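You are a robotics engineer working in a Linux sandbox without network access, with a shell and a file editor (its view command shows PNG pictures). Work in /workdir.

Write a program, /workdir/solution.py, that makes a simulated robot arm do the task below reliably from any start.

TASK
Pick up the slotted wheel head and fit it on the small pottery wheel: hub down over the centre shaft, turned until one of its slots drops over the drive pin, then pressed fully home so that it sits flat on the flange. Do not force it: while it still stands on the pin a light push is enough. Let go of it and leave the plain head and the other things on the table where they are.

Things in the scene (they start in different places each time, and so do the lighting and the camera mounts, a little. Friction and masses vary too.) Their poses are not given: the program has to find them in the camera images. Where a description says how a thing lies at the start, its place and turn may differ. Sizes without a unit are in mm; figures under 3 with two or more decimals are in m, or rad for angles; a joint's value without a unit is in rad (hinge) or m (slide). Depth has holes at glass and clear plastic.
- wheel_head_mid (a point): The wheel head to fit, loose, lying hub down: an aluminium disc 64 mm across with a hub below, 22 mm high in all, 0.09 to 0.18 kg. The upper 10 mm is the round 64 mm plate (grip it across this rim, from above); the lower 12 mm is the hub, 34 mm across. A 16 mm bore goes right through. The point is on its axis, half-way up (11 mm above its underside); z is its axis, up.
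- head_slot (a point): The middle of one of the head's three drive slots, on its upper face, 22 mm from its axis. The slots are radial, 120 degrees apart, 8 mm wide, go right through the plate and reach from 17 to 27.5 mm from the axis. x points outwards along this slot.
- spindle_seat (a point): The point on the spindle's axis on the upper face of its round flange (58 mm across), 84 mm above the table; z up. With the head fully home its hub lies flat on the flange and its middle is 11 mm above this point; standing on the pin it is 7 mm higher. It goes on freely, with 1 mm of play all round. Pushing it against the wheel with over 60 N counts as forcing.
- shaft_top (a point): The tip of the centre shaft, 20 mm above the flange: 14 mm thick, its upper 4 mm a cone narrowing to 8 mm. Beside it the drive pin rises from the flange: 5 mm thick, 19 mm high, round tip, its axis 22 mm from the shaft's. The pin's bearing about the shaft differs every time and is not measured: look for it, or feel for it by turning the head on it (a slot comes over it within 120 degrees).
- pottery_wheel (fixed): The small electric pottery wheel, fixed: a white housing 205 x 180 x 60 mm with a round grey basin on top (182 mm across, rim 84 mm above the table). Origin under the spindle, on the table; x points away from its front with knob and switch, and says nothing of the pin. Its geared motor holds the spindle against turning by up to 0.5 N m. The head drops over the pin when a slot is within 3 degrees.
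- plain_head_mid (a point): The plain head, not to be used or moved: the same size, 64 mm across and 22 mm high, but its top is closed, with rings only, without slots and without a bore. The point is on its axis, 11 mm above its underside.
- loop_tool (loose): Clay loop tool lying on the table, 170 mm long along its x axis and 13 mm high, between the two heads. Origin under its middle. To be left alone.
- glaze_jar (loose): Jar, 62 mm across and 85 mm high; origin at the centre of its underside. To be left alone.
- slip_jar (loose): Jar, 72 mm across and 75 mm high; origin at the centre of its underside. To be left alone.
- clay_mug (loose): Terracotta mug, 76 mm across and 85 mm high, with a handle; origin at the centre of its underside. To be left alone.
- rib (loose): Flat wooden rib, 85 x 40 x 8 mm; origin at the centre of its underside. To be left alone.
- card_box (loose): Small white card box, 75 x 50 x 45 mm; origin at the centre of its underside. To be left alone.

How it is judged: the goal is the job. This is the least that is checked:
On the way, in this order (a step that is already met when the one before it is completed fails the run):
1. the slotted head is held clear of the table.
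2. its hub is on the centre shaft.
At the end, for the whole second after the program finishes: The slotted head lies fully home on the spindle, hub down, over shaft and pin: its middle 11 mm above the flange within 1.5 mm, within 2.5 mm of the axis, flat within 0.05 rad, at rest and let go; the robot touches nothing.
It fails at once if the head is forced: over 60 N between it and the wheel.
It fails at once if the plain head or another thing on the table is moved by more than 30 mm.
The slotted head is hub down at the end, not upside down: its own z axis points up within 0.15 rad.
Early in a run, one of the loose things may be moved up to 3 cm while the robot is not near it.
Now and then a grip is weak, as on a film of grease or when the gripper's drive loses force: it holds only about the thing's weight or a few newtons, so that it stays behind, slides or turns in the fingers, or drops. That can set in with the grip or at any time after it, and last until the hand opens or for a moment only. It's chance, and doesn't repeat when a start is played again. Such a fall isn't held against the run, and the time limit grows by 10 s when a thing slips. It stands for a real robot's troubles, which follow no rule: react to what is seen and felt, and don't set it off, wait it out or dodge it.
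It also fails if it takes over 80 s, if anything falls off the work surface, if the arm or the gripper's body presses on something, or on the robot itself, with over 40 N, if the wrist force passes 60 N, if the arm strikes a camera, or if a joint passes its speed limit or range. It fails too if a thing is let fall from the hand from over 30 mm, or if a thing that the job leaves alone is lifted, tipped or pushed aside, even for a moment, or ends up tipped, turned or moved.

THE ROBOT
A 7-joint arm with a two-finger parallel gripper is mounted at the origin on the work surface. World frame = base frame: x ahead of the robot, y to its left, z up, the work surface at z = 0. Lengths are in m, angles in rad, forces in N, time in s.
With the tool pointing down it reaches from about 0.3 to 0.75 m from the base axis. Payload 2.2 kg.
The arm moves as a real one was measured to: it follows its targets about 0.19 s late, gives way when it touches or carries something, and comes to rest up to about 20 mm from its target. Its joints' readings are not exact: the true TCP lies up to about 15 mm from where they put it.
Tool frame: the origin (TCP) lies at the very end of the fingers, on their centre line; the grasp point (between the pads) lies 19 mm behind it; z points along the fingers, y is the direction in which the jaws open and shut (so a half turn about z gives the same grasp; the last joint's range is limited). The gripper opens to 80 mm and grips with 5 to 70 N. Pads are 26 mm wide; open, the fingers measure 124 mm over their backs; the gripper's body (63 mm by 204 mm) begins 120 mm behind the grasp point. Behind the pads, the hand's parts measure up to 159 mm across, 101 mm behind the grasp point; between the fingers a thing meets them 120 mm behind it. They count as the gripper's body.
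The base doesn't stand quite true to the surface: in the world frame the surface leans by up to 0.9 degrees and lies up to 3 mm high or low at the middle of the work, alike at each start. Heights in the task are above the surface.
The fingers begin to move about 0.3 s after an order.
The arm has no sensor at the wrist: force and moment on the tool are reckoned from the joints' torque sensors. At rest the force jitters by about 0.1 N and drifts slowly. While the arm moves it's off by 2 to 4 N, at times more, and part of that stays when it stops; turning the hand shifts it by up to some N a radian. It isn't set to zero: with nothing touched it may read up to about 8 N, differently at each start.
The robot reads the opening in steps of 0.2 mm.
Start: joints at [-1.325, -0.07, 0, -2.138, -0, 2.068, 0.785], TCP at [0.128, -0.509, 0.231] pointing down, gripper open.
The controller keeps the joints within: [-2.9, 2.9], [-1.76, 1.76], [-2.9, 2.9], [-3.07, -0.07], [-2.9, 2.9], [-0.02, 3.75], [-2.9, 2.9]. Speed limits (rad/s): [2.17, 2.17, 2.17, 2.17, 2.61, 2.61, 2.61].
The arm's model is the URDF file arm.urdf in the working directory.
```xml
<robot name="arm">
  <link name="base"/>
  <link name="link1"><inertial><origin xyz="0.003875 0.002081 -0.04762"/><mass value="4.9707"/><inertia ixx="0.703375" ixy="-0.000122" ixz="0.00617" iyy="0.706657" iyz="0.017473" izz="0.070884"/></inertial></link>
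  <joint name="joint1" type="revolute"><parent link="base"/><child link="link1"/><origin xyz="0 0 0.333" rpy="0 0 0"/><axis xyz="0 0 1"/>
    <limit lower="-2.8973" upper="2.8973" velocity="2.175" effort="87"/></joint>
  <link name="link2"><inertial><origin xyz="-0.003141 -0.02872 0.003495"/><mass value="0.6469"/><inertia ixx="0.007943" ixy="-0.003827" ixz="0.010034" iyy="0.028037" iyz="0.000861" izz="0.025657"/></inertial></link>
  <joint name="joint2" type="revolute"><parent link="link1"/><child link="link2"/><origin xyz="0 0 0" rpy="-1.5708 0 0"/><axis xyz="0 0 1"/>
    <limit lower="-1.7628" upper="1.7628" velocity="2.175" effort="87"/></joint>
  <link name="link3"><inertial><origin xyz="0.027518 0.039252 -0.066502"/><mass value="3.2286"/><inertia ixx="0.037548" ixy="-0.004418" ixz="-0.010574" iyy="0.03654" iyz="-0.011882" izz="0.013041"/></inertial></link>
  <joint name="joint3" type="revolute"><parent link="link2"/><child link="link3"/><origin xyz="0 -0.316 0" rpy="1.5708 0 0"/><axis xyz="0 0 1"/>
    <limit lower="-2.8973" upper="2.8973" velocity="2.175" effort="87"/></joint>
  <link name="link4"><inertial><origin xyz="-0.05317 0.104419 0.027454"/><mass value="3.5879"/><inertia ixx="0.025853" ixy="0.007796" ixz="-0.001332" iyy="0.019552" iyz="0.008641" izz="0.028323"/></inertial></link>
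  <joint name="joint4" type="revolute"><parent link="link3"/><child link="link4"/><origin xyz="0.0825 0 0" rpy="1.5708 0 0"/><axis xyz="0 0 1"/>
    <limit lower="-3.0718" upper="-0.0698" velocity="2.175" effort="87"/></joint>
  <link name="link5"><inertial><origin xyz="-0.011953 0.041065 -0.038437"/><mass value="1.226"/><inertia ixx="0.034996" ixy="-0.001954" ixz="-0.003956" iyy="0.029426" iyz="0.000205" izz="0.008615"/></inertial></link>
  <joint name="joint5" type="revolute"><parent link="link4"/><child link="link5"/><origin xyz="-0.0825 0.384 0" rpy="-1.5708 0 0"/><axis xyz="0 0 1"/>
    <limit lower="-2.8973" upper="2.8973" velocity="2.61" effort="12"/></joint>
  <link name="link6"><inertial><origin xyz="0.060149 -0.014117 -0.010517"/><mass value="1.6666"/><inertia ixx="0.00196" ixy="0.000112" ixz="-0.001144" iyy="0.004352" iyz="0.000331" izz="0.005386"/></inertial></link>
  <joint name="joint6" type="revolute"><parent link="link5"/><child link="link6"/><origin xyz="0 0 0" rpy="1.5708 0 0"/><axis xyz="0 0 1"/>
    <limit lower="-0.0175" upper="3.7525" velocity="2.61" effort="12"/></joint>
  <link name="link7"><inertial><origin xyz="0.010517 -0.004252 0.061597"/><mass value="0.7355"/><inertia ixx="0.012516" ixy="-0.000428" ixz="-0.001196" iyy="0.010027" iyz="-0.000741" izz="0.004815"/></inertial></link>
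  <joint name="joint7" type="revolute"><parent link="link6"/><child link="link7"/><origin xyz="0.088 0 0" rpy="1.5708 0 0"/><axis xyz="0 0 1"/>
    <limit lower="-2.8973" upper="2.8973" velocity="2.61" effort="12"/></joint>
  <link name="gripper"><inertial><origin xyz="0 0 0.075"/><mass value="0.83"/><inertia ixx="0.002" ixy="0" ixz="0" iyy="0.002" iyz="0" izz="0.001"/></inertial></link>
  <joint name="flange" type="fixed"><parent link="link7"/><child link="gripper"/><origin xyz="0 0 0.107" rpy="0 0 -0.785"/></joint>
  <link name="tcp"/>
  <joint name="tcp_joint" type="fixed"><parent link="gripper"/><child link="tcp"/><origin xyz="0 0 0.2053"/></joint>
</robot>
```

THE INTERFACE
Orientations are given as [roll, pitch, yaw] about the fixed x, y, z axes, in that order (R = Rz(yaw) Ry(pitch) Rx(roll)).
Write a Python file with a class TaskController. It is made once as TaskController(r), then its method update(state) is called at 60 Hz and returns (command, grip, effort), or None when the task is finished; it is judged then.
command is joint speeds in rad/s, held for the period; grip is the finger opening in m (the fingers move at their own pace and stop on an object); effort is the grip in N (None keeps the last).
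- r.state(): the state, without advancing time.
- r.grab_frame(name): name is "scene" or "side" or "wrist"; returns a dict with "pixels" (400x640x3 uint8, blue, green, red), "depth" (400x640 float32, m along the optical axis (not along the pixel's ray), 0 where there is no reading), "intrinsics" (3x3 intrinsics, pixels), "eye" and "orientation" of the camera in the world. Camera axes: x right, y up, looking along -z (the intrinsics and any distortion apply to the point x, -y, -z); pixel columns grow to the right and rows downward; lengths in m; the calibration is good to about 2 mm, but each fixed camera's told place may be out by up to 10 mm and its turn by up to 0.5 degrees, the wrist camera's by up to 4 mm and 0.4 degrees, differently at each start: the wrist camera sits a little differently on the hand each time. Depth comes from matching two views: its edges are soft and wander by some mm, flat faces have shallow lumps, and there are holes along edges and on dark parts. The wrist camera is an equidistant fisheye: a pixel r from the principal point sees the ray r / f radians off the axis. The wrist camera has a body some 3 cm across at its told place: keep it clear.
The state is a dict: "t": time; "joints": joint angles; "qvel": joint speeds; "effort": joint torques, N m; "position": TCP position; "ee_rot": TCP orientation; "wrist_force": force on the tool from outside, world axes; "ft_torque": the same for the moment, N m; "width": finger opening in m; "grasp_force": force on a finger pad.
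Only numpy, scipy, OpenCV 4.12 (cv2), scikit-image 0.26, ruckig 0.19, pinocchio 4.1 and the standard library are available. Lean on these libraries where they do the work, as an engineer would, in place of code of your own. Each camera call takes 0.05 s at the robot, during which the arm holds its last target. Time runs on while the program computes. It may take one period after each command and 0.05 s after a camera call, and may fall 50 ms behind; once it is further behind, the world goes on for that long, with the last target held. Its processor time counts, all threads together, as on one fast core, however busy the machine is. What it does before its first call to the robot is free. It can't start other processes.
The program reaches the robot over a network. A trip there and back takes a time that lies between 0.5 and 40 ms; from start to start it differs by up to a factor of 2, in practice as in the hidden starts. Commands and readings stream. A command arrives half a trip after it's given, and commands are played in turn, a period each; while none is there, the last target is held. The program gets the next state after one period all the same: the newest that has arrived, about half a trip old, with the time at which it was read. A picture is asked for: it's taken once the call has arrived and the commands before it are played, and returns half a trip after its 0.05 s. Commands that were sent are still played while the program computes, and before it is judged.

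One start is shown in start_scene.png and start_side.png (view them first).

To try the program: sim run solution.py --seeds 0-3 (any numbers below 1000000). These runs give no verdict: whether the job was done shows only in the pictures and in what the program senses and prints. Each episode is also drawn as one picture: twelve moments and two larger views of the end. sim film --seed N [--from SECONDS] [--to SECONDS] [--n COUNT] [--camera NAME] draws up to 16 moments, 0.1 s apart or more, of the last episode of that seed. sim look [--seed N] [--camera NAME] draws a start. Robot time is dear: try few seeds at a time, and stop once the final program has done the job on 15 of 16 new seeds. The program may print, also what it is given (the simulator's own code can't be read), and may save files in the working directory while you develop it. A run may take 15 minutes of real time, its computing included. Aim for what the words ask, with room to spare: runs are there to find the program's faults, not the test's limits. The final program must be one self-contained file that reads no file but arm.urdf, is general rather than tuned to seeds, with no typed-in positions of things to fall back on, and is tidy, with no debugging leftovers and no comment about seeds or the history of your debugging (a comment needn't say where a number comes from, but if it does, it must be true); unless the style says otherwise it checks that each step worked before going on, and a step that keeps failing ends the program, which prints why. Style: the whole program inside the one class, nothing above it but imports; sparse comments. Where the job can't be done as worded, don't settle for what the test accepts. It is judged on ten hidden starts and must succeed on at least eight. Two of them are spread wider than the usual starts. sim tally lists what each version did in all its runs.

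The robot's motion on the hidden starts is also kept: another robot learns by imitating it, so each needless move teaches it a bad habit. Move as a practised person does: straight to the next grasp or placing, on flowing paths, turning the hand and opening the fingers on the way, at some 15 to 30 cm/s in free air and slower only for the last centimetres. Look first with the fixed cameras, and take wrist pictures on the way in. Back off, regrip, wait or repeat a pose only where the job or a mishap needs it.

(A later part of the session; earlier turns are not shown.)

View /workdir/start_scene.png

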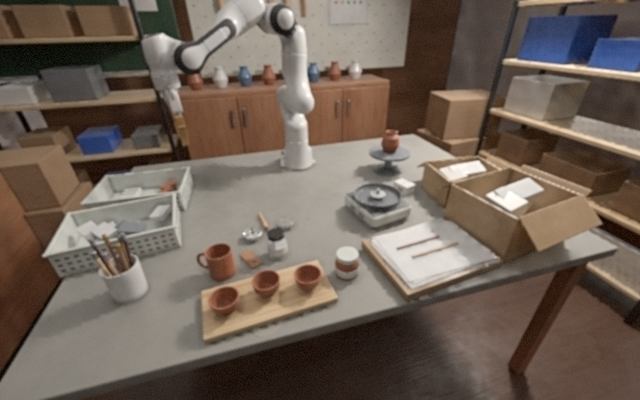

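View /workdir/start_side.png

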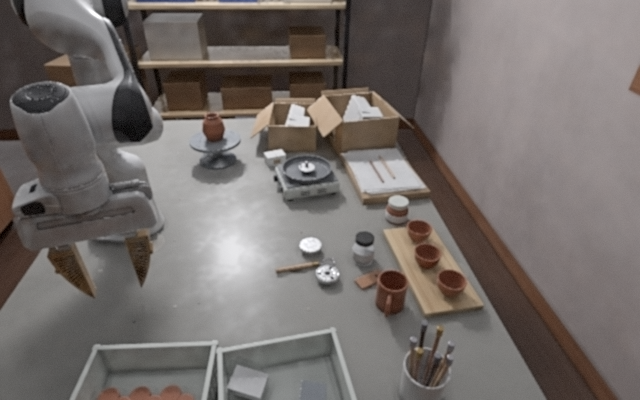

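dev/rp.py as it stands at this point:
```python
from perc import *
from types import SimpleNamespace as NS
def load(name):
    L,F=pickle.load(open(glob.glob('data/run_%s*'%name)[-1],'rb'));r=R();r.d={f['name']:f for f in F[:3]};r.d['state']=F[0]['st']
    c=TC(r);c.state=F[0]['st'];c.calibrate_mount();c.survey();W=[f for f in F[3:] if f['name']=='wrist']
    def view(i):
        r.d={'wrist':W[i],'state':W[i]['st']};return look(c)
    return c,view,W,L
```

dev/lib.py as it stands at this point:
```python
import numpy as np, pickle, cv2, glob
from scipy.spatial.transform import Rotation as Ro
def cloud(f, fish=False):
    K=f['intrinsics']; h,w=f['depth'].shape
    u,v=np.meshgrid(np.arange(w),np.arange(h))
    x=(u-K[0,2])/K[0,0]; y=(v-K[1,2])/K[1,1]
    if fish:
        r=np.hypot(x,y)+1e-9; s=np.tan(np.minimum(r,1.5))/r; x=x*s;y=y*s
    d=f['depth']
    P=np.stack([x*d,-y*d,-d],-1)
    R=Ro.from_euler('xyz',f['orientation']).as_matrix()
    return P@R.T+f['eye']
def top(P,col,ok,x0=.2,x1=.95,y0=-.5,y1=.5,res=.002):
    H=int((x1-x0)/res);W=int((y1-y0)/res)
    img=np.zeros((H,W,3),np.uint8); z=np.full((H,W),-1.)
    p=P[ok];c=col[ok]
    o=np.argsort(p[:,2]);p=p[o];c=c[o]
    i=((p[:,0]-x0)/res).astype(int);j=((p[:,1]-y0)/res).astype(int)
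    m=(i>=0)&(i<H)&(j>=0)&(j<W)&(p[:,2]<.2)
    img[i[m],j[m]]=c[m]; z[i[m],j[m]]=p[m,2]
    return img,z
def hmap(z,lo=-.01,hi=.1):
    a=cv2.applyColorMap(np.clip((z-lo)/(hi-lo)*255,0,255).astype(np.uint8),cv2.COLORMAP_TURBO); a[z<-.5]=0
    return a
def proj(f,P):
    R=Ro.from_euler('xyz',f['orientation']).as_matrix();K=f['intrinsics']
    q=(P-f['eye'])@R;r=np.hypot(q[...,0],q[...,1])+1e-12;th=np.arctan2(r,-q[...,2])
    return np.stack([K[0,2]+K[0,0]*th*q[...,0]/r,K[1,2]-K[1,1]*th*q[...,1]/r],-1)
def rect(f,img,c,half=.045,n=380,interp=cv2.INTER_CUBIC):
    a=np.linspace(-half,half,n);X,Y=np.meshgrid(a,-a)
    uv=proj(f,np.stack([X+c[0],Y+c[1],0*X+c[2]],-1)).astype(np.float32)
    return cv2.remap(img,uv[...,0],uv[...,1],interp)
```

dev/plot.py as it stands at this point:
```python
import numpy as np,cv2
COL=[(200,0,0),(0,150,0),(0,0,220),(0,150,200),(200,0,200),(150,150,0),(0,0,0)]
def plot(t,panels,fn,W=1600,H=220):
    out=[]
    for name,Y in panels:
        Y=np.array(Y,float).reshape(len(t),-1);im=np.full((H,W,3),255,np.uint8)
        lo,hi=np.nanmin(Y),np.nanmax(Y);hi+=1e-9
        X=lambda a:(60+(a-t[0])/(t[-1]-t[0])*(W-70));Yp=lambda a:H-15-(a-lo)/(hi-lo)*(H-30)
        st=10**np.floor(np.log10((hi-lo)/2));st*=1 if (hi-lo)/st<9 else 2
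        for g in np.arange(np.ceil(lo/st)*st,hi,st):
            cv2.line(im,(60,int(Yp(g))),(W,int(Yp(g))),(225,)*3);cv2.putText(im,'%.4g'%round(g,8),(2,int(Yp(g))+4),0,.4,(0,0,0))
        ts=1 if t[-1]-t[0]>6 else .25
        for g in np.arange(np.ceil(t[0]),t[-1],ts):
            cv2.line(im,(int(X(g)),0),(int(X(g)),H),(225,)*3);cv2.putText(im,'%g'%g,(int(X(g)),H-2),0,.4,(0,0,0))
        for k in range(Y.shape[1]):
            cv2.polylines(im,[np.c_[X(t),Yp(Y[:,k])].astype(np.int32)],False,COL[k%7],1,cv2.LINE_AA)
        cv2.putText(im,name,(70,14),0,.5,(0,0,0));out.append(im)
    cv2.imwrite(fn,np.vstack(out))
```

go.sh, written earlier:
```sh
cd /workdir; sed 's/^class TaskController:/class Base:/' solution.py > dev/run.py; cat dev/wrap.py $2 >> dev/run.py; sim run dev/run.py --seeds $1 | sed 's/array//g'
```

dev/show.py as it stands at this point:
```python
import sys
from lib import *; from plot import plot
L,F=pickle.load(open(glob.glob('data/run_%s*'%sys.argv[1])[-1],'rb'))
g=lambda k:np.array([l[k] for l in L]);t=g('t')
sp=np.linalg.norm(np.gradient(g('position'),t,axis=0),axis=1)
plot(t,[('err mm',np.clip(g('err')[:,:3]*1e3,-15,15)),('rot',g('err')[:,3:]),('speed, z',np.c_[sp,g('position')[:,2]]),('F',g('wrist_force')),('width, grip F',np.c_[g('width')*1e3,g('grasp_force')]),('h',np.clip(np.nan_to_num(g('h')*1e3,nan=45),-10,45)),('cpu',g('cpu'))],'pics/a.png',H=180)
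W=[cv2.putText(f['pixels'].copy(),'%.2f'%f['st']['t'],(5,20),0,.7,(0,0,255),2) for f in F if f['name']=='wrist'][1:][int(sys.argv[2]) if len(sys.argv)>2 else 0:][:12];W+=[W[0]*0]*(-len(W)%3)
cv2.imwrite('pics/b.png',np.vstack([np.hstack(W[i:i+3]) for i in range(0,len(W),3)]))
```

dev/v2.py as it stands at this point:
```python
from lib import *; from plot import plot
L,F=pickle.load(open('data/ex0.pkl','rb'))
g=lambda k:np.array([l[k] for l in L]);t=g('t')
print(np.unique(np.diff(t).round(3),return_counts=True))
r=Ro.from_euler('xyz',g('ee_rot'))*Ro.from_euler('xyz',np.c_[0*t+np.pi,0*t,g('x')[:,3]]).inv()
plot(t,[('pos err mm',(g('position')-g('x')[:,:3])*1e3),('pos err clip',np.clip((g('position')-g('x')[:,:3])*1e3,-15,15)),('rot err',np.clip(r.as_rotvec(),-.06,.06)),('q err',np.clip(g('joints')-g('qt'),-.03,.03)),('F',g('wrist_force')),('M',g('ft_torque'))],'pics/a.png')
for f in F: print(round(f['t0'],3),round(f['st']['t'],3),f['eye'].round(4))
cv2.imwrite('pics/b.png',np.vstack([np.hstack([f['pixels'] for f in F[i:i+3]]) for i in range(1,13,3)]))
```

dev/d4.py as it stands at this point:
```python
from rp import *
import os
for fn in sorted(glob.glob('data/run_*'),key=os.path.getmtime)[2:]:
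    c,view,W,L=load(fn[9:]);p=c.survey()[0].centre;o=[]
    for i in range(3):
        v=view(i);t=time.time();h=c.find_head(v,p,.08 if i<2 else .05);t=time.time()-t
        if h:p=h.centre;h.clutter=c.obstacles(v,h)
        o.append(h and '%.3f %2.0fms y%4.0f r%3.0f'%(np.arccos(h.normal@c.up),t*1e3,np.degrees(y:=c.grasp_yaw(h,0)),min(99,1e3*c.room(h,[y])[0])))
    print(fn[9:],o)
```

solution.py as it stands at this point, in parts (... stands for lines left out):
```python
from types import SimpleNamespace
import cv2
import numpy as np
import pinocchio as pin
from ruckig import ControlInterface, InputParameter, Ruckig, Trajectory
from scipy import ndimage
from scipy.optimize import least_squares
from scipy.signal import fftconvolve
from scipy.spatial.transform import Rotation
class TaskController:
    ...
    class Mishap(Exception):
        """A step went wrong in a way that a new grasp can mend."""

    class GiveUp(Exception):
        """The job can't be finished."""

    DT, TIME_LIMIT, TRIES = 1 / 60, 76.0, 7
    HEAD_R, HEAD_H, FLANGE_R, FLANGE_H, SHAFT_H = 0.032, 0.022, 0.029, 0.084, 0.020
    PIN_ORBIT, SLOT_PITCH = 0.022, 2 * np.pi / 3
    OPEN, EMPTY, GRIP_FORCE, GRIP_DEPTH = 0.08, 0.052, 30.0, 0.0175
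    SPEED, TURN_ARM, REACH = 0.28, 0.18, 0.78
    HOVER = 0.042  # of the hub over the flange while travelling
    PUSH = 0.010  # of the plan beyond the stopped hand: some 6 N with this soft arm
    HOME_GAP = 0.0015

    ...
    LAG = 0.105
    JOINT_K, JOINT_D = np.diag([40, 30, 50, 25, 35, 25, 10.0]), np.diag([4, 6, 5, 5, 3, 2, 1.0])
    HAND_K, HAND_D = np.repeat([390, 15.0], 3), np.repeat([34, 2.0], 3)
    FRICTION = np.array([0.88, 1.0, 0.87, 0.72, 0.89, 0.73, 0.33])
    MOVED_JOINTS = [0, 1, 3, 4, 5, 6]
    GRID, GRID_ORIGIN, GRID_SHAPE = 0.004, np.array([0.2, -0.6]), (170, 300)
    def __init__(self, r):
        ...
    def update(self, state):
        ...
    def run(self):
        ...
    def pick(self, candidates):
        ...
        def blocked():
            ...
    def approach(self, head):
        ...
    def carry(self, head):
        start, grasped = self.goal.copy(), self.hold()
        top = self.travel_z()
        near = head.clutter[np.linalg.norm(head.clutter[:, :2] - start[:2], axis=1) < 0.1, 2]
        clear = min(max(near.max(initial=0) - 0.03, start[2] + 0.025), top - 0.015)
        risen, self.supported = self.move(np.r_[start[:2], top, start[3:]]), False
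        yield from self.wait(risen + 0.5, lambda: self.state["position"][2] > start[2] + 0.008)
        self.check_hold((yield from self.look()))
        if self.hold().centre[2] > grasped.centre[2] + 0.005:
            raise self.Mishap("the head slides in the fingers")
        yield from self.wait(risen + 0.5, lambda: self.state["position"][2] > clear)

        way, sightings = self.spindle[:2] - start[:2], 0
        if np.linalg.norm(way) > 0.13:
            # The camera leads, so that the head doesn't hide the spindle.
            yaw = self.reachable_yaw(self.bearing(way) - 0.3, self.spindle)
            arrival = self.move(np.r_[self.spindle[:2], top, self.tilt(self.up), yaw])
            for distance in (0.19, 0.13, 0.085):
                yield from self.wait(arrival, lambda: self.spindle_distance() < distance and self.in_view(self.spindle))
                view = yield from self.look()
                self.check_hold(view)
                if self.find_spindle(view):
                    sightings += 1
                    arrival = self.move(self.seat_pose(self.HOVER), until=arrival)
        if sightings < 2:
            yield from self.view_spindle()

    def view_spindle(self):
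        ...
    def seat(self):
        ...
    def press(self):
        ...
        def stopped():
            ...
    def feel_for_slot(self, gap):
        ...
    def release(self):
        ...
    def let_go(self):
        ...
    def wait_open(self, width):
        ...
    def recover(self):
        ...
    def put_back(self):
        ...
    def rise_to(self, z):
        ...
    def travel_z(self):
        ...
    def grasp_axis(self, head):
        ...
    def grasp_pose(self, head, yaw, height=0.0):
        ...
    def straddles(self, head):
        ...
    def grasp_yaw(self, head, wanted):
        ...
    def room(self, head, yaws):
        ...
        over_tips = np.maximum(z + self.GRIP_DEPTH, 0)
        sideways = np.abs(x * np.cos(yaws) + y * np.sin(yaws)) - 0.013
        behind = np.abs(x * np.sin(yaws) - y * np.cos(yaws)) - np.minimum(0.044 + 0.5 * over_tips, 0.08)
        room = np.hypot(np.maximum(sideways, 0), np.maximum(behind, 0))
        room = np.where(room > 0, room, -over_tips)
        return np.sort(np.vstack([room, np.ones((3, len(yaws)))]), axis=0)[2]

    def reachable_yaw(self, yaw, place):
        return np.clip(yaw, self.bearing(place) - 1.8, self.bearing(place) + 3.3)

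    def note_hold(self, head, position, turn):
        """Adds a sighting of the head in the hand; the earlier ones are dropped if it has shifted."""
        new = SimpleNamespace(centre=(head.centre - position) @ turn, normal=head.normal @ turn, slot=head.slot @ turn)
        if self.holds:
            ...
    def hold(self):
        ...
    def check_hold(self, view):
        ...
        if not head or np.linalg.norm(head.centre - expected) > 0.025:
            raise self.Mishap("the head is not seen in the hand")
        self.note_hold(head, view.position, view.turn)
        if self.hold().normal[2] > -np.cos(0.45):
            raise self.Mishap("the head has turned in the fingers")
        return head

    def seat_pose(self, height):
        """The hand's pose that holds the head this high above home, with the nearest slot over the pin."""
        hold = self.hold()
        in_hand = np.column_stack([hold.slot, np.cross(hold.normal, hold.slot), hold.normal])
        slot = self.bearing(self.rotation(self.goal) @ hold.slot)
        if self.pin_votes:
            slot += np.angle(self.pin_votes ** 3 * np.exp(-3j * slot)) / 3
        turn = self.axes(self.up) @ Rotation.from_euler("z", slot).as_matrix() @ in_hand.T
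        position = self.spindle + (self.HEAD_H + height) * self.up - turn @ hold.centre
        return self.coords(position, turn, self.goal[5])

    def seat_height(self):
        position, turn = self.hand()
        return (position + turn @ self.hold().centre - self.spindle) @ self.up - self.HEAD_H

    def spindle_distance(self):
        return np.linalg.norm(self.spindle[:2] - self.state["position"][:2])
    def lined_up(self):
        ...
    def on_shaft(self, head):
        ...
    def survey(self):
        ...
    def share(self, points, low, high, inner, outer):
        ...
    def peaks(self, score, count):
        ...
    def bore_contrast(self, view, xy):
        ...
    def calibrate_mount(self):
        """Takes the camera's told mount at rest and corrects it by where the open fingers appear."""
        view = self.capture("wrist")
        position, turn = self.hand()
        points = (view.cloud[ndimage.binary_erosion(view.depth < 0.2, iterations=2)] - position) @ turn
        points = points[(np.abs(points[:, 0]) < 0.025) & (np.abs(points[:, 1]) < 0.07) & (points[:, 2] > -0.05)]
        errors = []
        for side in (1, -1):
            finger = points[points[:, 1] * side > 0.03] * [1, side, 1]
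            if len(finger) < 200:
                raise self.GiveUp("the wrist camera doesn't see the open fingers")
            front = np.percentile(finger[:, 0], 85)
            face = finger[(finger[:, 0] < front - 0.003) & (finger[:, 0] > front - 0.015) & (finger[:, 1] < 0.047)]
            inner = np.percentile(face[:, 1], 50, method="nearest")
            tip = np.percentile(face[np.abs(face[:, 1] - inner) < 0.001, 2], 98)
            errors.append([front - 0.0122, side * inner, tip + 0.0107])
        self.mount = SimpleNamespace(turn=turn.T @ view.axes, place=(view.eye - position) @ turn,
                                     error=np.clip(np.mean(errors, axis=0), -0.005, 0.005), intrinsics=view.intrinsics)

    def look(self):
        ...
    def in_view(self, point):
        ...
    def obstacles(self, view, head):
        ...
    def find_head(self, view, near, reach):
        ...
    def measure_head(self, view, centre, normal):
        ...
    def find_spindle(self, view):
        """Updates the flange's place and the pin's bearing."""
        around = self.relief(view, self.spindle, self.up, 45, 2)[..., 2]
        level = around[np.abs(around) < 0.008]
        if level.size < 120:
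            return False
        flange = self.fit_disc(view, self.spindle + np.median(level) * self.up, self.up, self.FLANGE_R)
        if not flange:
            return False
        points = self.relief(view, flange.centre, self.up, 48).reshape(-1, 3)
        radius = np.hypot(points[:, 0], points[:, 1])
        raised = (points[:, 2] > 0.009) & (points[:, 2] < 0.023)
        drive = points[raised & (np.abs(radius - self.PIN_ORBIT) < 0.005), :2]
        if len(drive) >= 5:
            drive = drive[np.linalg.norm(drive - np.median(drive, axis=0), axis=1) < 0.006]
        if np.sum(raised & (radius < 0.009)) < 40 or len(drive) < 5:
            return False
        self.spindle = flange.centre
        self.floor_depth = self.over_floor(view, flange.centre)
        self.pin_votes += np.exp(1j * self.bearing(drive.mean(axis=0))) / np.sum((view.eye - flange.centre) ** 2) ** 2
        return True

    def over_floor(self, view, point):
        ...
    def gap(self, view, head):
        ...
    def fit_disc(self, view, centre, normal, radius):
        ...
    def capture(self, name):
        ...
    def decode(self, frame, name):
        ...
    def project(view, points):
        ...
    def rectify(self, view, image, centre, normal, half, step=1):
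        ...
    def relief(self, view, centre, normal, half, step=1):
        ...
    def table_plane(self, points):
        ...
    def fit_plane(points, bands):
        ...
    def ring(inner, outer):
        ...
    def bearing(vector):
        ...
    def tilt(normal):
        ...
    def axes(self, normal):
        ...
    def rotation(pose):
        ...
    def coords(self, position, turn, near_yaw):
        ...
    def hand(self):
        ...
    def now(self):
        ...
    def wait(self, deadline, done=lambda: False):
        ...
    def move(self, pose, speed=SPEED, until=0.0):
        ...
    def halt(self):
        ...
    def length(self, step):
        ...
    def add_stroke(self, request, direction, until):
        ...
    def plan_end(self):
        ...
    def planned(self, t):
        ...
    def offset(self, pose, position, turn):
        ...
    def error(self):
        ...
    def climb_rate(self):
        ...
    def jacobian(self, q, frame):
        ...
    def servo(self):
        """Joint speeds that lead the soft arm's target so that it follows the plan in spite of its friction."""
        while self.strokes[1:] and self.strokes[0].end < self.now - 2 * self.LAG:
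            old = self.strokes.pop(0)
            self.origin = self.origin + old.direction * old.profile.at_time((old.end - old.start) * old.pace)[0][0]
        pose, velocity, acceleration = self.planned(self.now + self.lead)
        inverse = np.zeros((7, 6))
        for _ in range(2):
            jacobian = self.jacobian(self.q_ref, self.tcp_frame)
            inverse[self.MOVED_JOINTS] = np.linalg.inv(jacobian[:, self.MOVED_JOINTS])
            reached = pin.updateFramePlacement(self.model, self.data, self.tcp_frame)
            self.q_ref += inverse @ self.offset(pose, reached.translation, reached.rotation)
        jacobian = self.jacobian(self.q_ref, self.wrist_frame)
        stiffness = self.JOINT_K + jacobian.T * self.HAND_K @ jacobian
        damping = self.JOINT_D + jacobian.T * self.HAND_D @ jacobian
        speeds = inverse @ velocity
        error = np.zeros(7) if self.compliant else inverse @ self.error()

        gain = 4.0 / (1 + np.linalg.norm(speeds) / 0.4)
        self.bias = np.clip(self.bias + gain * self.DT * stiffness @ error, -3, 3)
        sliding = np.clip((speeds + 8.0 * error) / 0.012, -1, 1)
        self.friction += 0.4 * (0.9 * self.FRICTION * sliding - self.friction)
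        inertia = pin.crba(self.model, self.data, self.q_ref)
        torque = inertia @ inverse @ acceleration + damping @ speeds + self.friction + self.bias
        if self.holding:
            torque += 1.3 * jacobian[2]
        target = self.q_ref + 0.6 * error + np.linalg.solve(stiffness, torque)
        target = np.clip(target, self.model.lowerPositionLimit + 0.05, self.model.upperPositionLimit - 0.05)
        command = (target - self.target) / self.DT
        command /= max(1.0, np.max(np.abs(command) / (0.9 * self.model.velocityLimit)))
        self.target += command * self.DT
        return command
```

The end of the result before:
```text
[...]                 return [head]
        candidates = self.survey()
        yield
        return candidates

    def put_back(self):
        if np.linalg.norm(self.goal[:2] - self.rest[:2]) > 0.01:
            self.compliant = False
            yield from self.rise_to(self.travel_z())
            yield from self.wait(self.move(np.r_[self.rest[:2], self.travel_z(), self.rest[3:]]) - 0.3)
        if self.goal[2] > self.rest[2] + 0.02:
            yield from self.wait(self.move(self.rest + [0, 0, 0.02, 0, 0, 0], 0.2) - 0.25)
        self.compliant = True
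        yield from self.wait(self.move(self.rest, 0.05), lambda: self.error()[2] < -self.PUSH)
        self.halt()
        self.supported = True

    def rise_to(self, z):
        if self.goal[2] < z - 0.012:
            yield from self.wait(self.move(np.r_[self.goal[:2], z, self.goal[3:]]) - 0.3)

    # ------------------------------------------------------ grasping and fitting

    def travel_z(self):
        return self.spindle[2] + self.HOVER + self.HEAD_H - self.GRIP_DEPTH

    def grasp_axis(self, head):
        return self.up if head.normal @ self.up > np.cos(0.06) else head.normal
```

```bash
cd /workdir; python - <<'E'
import pickle,glob,cv2,numpy as np
rows=[]
for n in('4783_16724','4804_16727','4740_16727'):
    L,F=pickle.load(open(glob.glob('data/run_%s*'%n)[0],'rb'));W=[f for f in F[3:]]
    rows.append(np.hstack([cv2.resize(cv2.putText(W[i]['pixels'].copy(),'%.2f'%W[i]['st']['t'],(5,25),0,.9,(0,0,255),2),(480,300)) for i in(2,5,7,8)]))
cv2.imwrite('pics/b.png',np.vstack(rows))
E
```

View /workdir/pics/b.png

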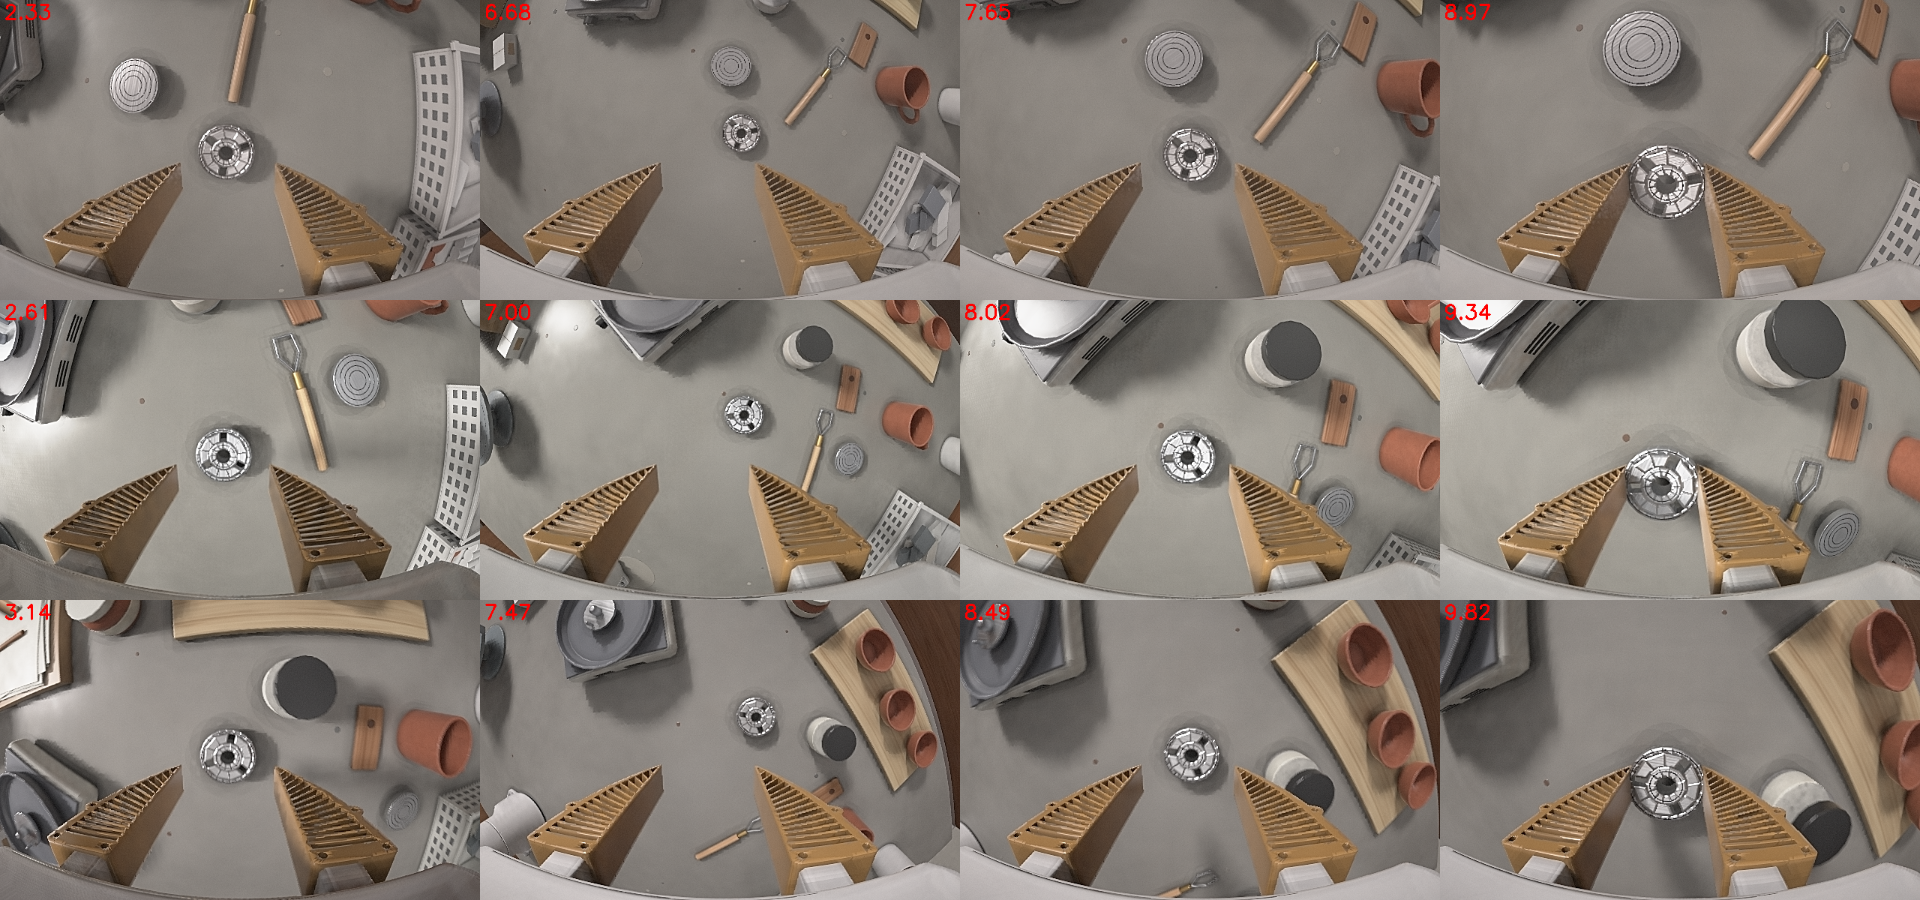

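```bash
cd /workdir; cat > dev/d5.py <<'E'
from rp import *
c,view,W,L=load('4783_16724');p=c.survey()[1].centre
for i in(1,2,3,5,6,7,8):
    v=view(i);h=c.fit_disc(v,np.r_[p[:2]+[.01,0],.025],c.up,.032);print(round(W[i]['st']['t'],2),h and h.centre*1e3)
E
python dev/d5.py
```

```text
1.69 [ 496.7799 -173.9522   23.1692]
2.33 [ 498.6219 -170.7497   24.3917]
3.65 [ 497.7519 -169.5798   24.4347]
6.68 [ 519.7486 -156.9904   26.8274]
7.03 [ 519.5634 -157.294    26.674 ]
7.65 [ 517.2028 -155.7265   25.9395]
8.97 [ 516.2886 -154.2043   25.9418]
```

```bash
cd /workdir; python - <<'E'
s=open('/workdir/solution.py').read()
def rep(a,b):
    global s
    assert s.count(a)==1,(s.count(a),a)
    s=s.replace(a,b)
def span(a,b,new):
    global s
    i=s.index(a);j=s.index(b,i);s=s[:i]+new+s[j:]
span("            # The camera leads, so","        if sightings < 2:",'''            # The hand turns towards its heading: with the camera leading, the head doesn't hide the spindle.
            leading = self.reachable_yaw(self.bearing(way) - 0.1, self.spindle, self.SLOT_PITCH / 2)
            yaw = np.clip(start[5], leading - 0.75, leading + 0.75)
            arrival = self.move(np.r_[self.spindle[:2], top, self.tilt(self.up), yaw])
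            for farthest, nearest in ((0.26, 0.15), (0.15, 0.11), (0.09, 0.09)):
                yield from self.wait(arrival, lambda: self.spindle_distance() < (
                    farthest if self.in_view(self.spindle) else nearest))
                view = yield from self.look()
                self.check_hold(view)
                if self.find_spindle(view):
                    arrival = self.move(self.seat_pose(self.HOVER, None if sightings else leading), until=arrival)
                    sightings += 1
''')
span("    def seat_pose(self","    def seat_height",'''    def seat_pose(self, height, yaw=None):
        """The hand's pose, near the given or planned yaw, that holds the head this high above home, a slot over the pin."""
        near = np.r_[self.goal[:5], self.goal[5] if yaw is None else yaw]
        hold = self.hold()
        in_hand = np.column_stack([hold.slot, np.cross(hold.normal, hold.slot), hold.normal])
        slot = self.bearing(self.rotation(near) @ hold.slot)
        if self.pin_votes:
            slot += np.angle(self.pin_votes ** 3 * np.exp(-3j * slot)) / 3
        turn = self.axes(self.up) @ Rotation.from_euler("z", slot).as_matrix() @ in_hand.T
        position = self.spindle + (self.HEAD_H + height) * self.up - turn @ hold.centre
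        return self.coords(position, turn, near[5])

''')
rep("""    def reachable_yaw(self, yaw, place):
        return np.clip(yaw, self.bearing(place) - 1.8, self.bearing(place) + 3.3)""","""    def reachable_yaw(self, yaw, place, spare=0.0):
        return np.clip(yaw, self.bearing(place) - 1.7 + spare, self.bearing(place) + 3.2 - spare)""")
rep("raised = (points[:, 2] > 0.009)","raised = (points[:, 2] > 0.011)")
rep("""        self.pin_votes += np.exp(1j * self.bearing(drive.mean(axis=0))) / np.sum((view.eye - flange.centre) ** 2) ** 2
""","""        vote = np.exp(1j * self.bearing(drive.mean(axis=0))) / np.linalg.norm(view.eye - flange.centre) ** 4
        agrees = abs(np.angle(vote * np.conj(self.pin_votes))) < 0.12
        self.pin_votes = self.pin_votes + vote if agrees else vote
""")
rep("""            errors.append([front""","""            # From a true mount, a finger's front is seen 12.2 mm off the axis and its end 10.7 mm short of the TCP.
            errors.append([front""")
rep("torque += 1.3 * jacobian[2]","torque += self.HEAD_WEIGHT * jacobian[2]")
rep("PIN_ORBIT, SLOT_PITCH = 0.022, 2 * np.pi / 3","PIN_ORBIT, SLOT_PITCH, HEAD_WEIGHT = 0.022, 2 * np.pi / 3, 1.3")
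open('/workdir/solution.py','w').write(s)
E
cat > dev/yaw.py <<'E'
import sys,os
from lib import *; from plot import plot
fs=sorted(glob.glob('data/run_*'),key=os.path.getmtime)[-int(sys.argv[1]):];T=np.arange(.3,11,.02);Y=[];S=[];Z=[]
for fn in fs:
    L,F=pickle.load(open(fn,'rb'));g=lambda k:np.array([l[k] for l in L]);t=g('t')
    Y.append(np.interp(T,t,np.degrees(np.unwrap(g('ee_rot')[:,2]))));S.append(np.interp(T,t,np.linalg.norm(np.gradient(g('position'),t,axis=0),axis=1)));Z.append(np.interp(T,t,g('position')[:,2]))
plot(T,[('yaw',np.array(Y).T),('speed',np.array(S).T),('z',np.array(Z).T)],'pics/a.png',H=330)
E
bash dev/go.sh 18-22 | grep -v " hold \|find_head\|peaks\|drawn"; python dev/yaw.py 5
```

View /workdir/pics/a.png

```text
seed 18: ran (12.52 s, 0.09 s of it while the program computed)
  printed:
    log 4529_17567
    0.29 yaw 35
    1.24 yaw 35
    1.68 yaw 35
    2.3 s: the head is no longer where it was seen.
    2.58 yaw 35
    3.48 yaw 35
    7.07 spindle True [569.4 160.2  88.7] 142.8 d 162
    7.23 spindle True [569.6 160.9  89.1] 142.4 d 116
    7.44 spindle True [570.  162.1  89.3] 142.8 d 63
    8.49 press err [ 0.  -0.1 -1.2  0.5 -1.3 -1. ] h 35.0
    9.81 gap -0.0 off [-0.7  0.5 21.5] err [ 0.2 -0.4 -6.9 -0.2  0.9 -1.4]
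    11.12 gap -0.1 off [ 0.2  0.  21.5] err [ 0.   0.3 -0.7  0.4  0.4  0.5]
    The slotted head is home.
seed 19: ran (10.72 s, 0.08 s of it while the program computed)
  printed:
    log 4669_17567
    0.28 yaw 0
    1.14 yaw 0
    1.57 yaw 0
    5.16 spindle True [571.9 184.9  91.1] -92.0 d 210
    5.49 spindle True [572.1 186.6  91.8] -92.0 d 119
    5.72 spindle True [572.2 187.5  91.8] -92.9 d 61
    6.83 press err [-0.2 -0.2 -0.5  0.5 -1.3  1.2] h 34.3
    8.03 gap -0.0 off [-0.9 -0.1 21.1] err [  0.6  -0.2 -11.    0.6  -1.1   2. ]
    9.32 gap -0.1 off [-0.2 -0.1 21.1] err [ 0.  -0.1  0.1  0.1  0.3  0.7]
    The slotted head is home.
seed 20: ran (10.03 s, 0.06 s of it while the program computed)
  printed:
    log 4549_17567
    0.26 yaw 35
    1.12 yaw 50
    1.55 yaw 50
    5.39 spindle True [556.3 129.6  89.3] -33.1 d 121
    5.51 spindle True [556.6 130.2  89.6] -29.3 d 88
    5.62 spindle True [556.7 130.8  89.8] -31.1 d 61
    6.17 press err [ 0.6  0.3  0.3  3.4 -2.7  0.2] h 33.3
    7.34 gap -0.0 off [ 0.3  0.2 21.7] err [ -0.8  -0.3 -11.5  -0.1   3.3  -1.1]
    8.64 gap -0.1 off [ 1.  -0.2 21.9] err [0.1 0.2 0.1 0.6 0.3 0.7]
    The slotted head is home.
seed 21: ran (12.51 s, 0.07 s of it while the program computed)
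  printed:
    log 4559_17568
    0.26 yaw 0
    1.93 yaw 0
    2.36 yaw 0
    3.0 s: the head is no longer where it was seen.
    3.26 yaw 0
    4.16 yaw 0
    7.13 spindle True [606.8 145.   86.8] 25.2 d 186
    7.38 spindle True [607.6 146.   88.2] 23.8 d 119
    7.60 spindle True [607.9 147.3  89.2] 21.8 d 63
    8.67 press err [ 0.3  0.8 -0.3  2.8 -2.1  0.1] h 34.1
    9.82 gap -0.0 off [-0.5  0.8 22.2] err [  0.4  -1.  -12.    1.1   0.7  -0.8]
    11.12 gap 0.0 off [ 0.5  0.6 22.3] err [-0.1  0.3  0.1  1.1  0.3  1. ]
    The slotted head is home.
seed 22: ran (11.11 s, 0.07 s of it while the program computed)
  printed:
    log 4620_17612
    0.26 yaw 0
    1.74 yaw 0
    2.16 yaw 0
    5.59 spindle True [564.4  95.6  85.8] -4.2 d 176
    5.81 spindle True [565.2  96.8  87. ] -4.9 d 116
    6.02 spindle True [565.9  98.4  88. ] -5.9 d 64
    7.25 press err [ 0.5  0.1 -0.1  0.6 -3.1  0.6] h 34.0
    8.43 gap -0.2 off [-1.   0.9 21.9] err [  0.7  -0.9 -11.7  -0.2  -0.6   0.2]
    9.72 gap -0.2 off [ 0.1  0.5 22.1] err [0.1 0.1 0.1 0.6 0.1 0.4]
    The slotted head is home.
5 run
```

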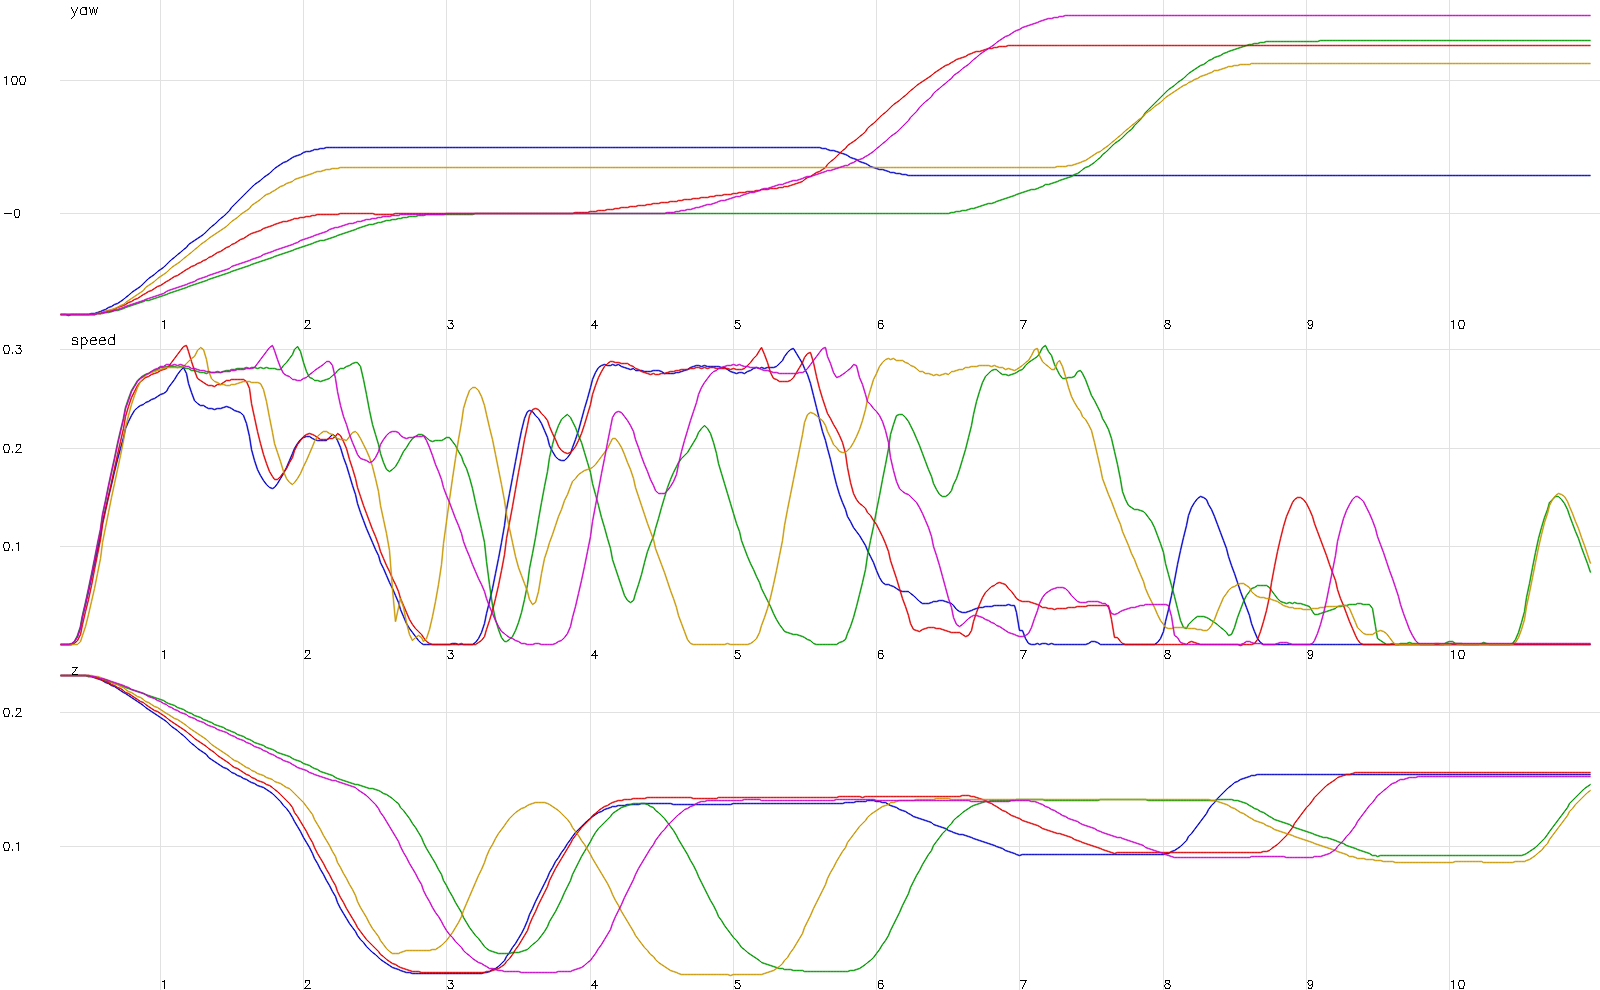

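```bash
cd /workdir; cat > dev/d6.py <<'E'
from rp import *
for n in('4455_16401','4783_16724','4476_16807','4529_17567','4559_17568'):
    c,view,W,L=load(n);p=c.survey()[0].centre;print(n,p*1e3)
    for i in range(5):
        v=view(i);h=c.find_head(v,p,.1)
        if h:print('  t %.2f'%W[i]['st']['t'],(h.centre*1e3).round(1),'slot %.0f'%(np.degrees(c.bearing(h.slot))%120),'tcp z %.0f horiz %.0f dist %.0f'%(v.position[2]*1e3,1e3*np.linalg.norm((v.position-h.centre)[:2]),1e3*np.linalg.norm(v.position-h.centre)))
E
python dev/d6.py
```

```text
4455_16401 [ 562.     -194.       12.0922]
  t 1.82 [ 565.2 -210.3   25.1] slot 58 tcp z 165 horiz 215 dist 256
  t 2.27 [ 587.9 -217.4   26.3] slot 57 tcp z 142 horiz 113 dist 162
  t 2.88 [ 587.7 -215.9   25.8] slot 57 tcp z 89 horiz 6 dist 64
  t 4.21 [ 588.  -216.4   42. ] slot 57 tcp z 24 horiz 1 dist 18
4783_16724 [ 382.     -266.       15.5627]
  t 1.26 [ 394.7 -290.4   20.7] slot 49 tcp z 191 horiz 211 dist 271
  t 1.69 [ 416.8 -279.8   23.3] slot 49 tcp z 159 horiz 122 dist 183
  t 2.33 [ 418.3 -276.5   23.4] slot 49 tcp z 86 horiz 7 dist 63
  t 3.65 [ 418.6 -277.    40.9] slot 50 tcp z 24 horiz 2 dist 17
4476_16807 [ 590.     -306.       18.1086]
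  t 1.69 [ 598.6 -324.3   24.5] slot 114 tcp z 172 horiz 223 dist 267
  t 2.12 [ 600.6 -322.2   24.7] slot 111 tcp z 150 horiz 107 dist 165
  t 2.74 [ 588.4 -311.7   23.6] slot 114 tcp z 86 horiz 14 dist 64
  t 2.85 [ 588.5 -311.1   23.6] slot 114 tcp z 62 horiz 16 dist 42
  t 2.96 [ 588.2 -310.6   23.5] slot 114 tcp z 41 horiz 17 dist 25
4529_17567 [ 442.     -330.       15.3606]
  t 1.24 [ 444.9 -356.1   20.6] slot 66 tcp z 190 horiz 207 dist 267
  t 1.68 [ 448.  -353.1   21.9] slot 65 tcp z 158 horiz 97 dist 167
  t 2.30 [ 430.7 -328.    21.4] slot 65 tcp z 85 horiz 30 dist 70
  t 2.58 [ 430.3 -326.9   21.5] slot 67 tcp z 30 horiz 32 dist 33
  t 3.48 [ 432.3 -329.8   21.3] slot 64 tcp z 120 horiz 29 dist 103
4559_17568 [ 578.     -166.       18.4069]
  t 1.93 [ 593.9 -179.6   23.8] slot 10 tcp z 168 horiz 227 dist 269
  t 2.36 [ 596.4 -178.    25. ] slot 10 tcp z 149 horiz 111 dist 166
  t 2.98 [ 612.2 -200.9   25.6] slot 11 tcp z 88 horiz 29 dist 69
  t 3.26 [ 611.7 -199.7   25.6] slot 10 tcp z 33 horiz 27 dist 28
  t 4.16 [ 615.5 -199.4   25.5] slot 14 tcp z 118 horiz 28 dist 97
```

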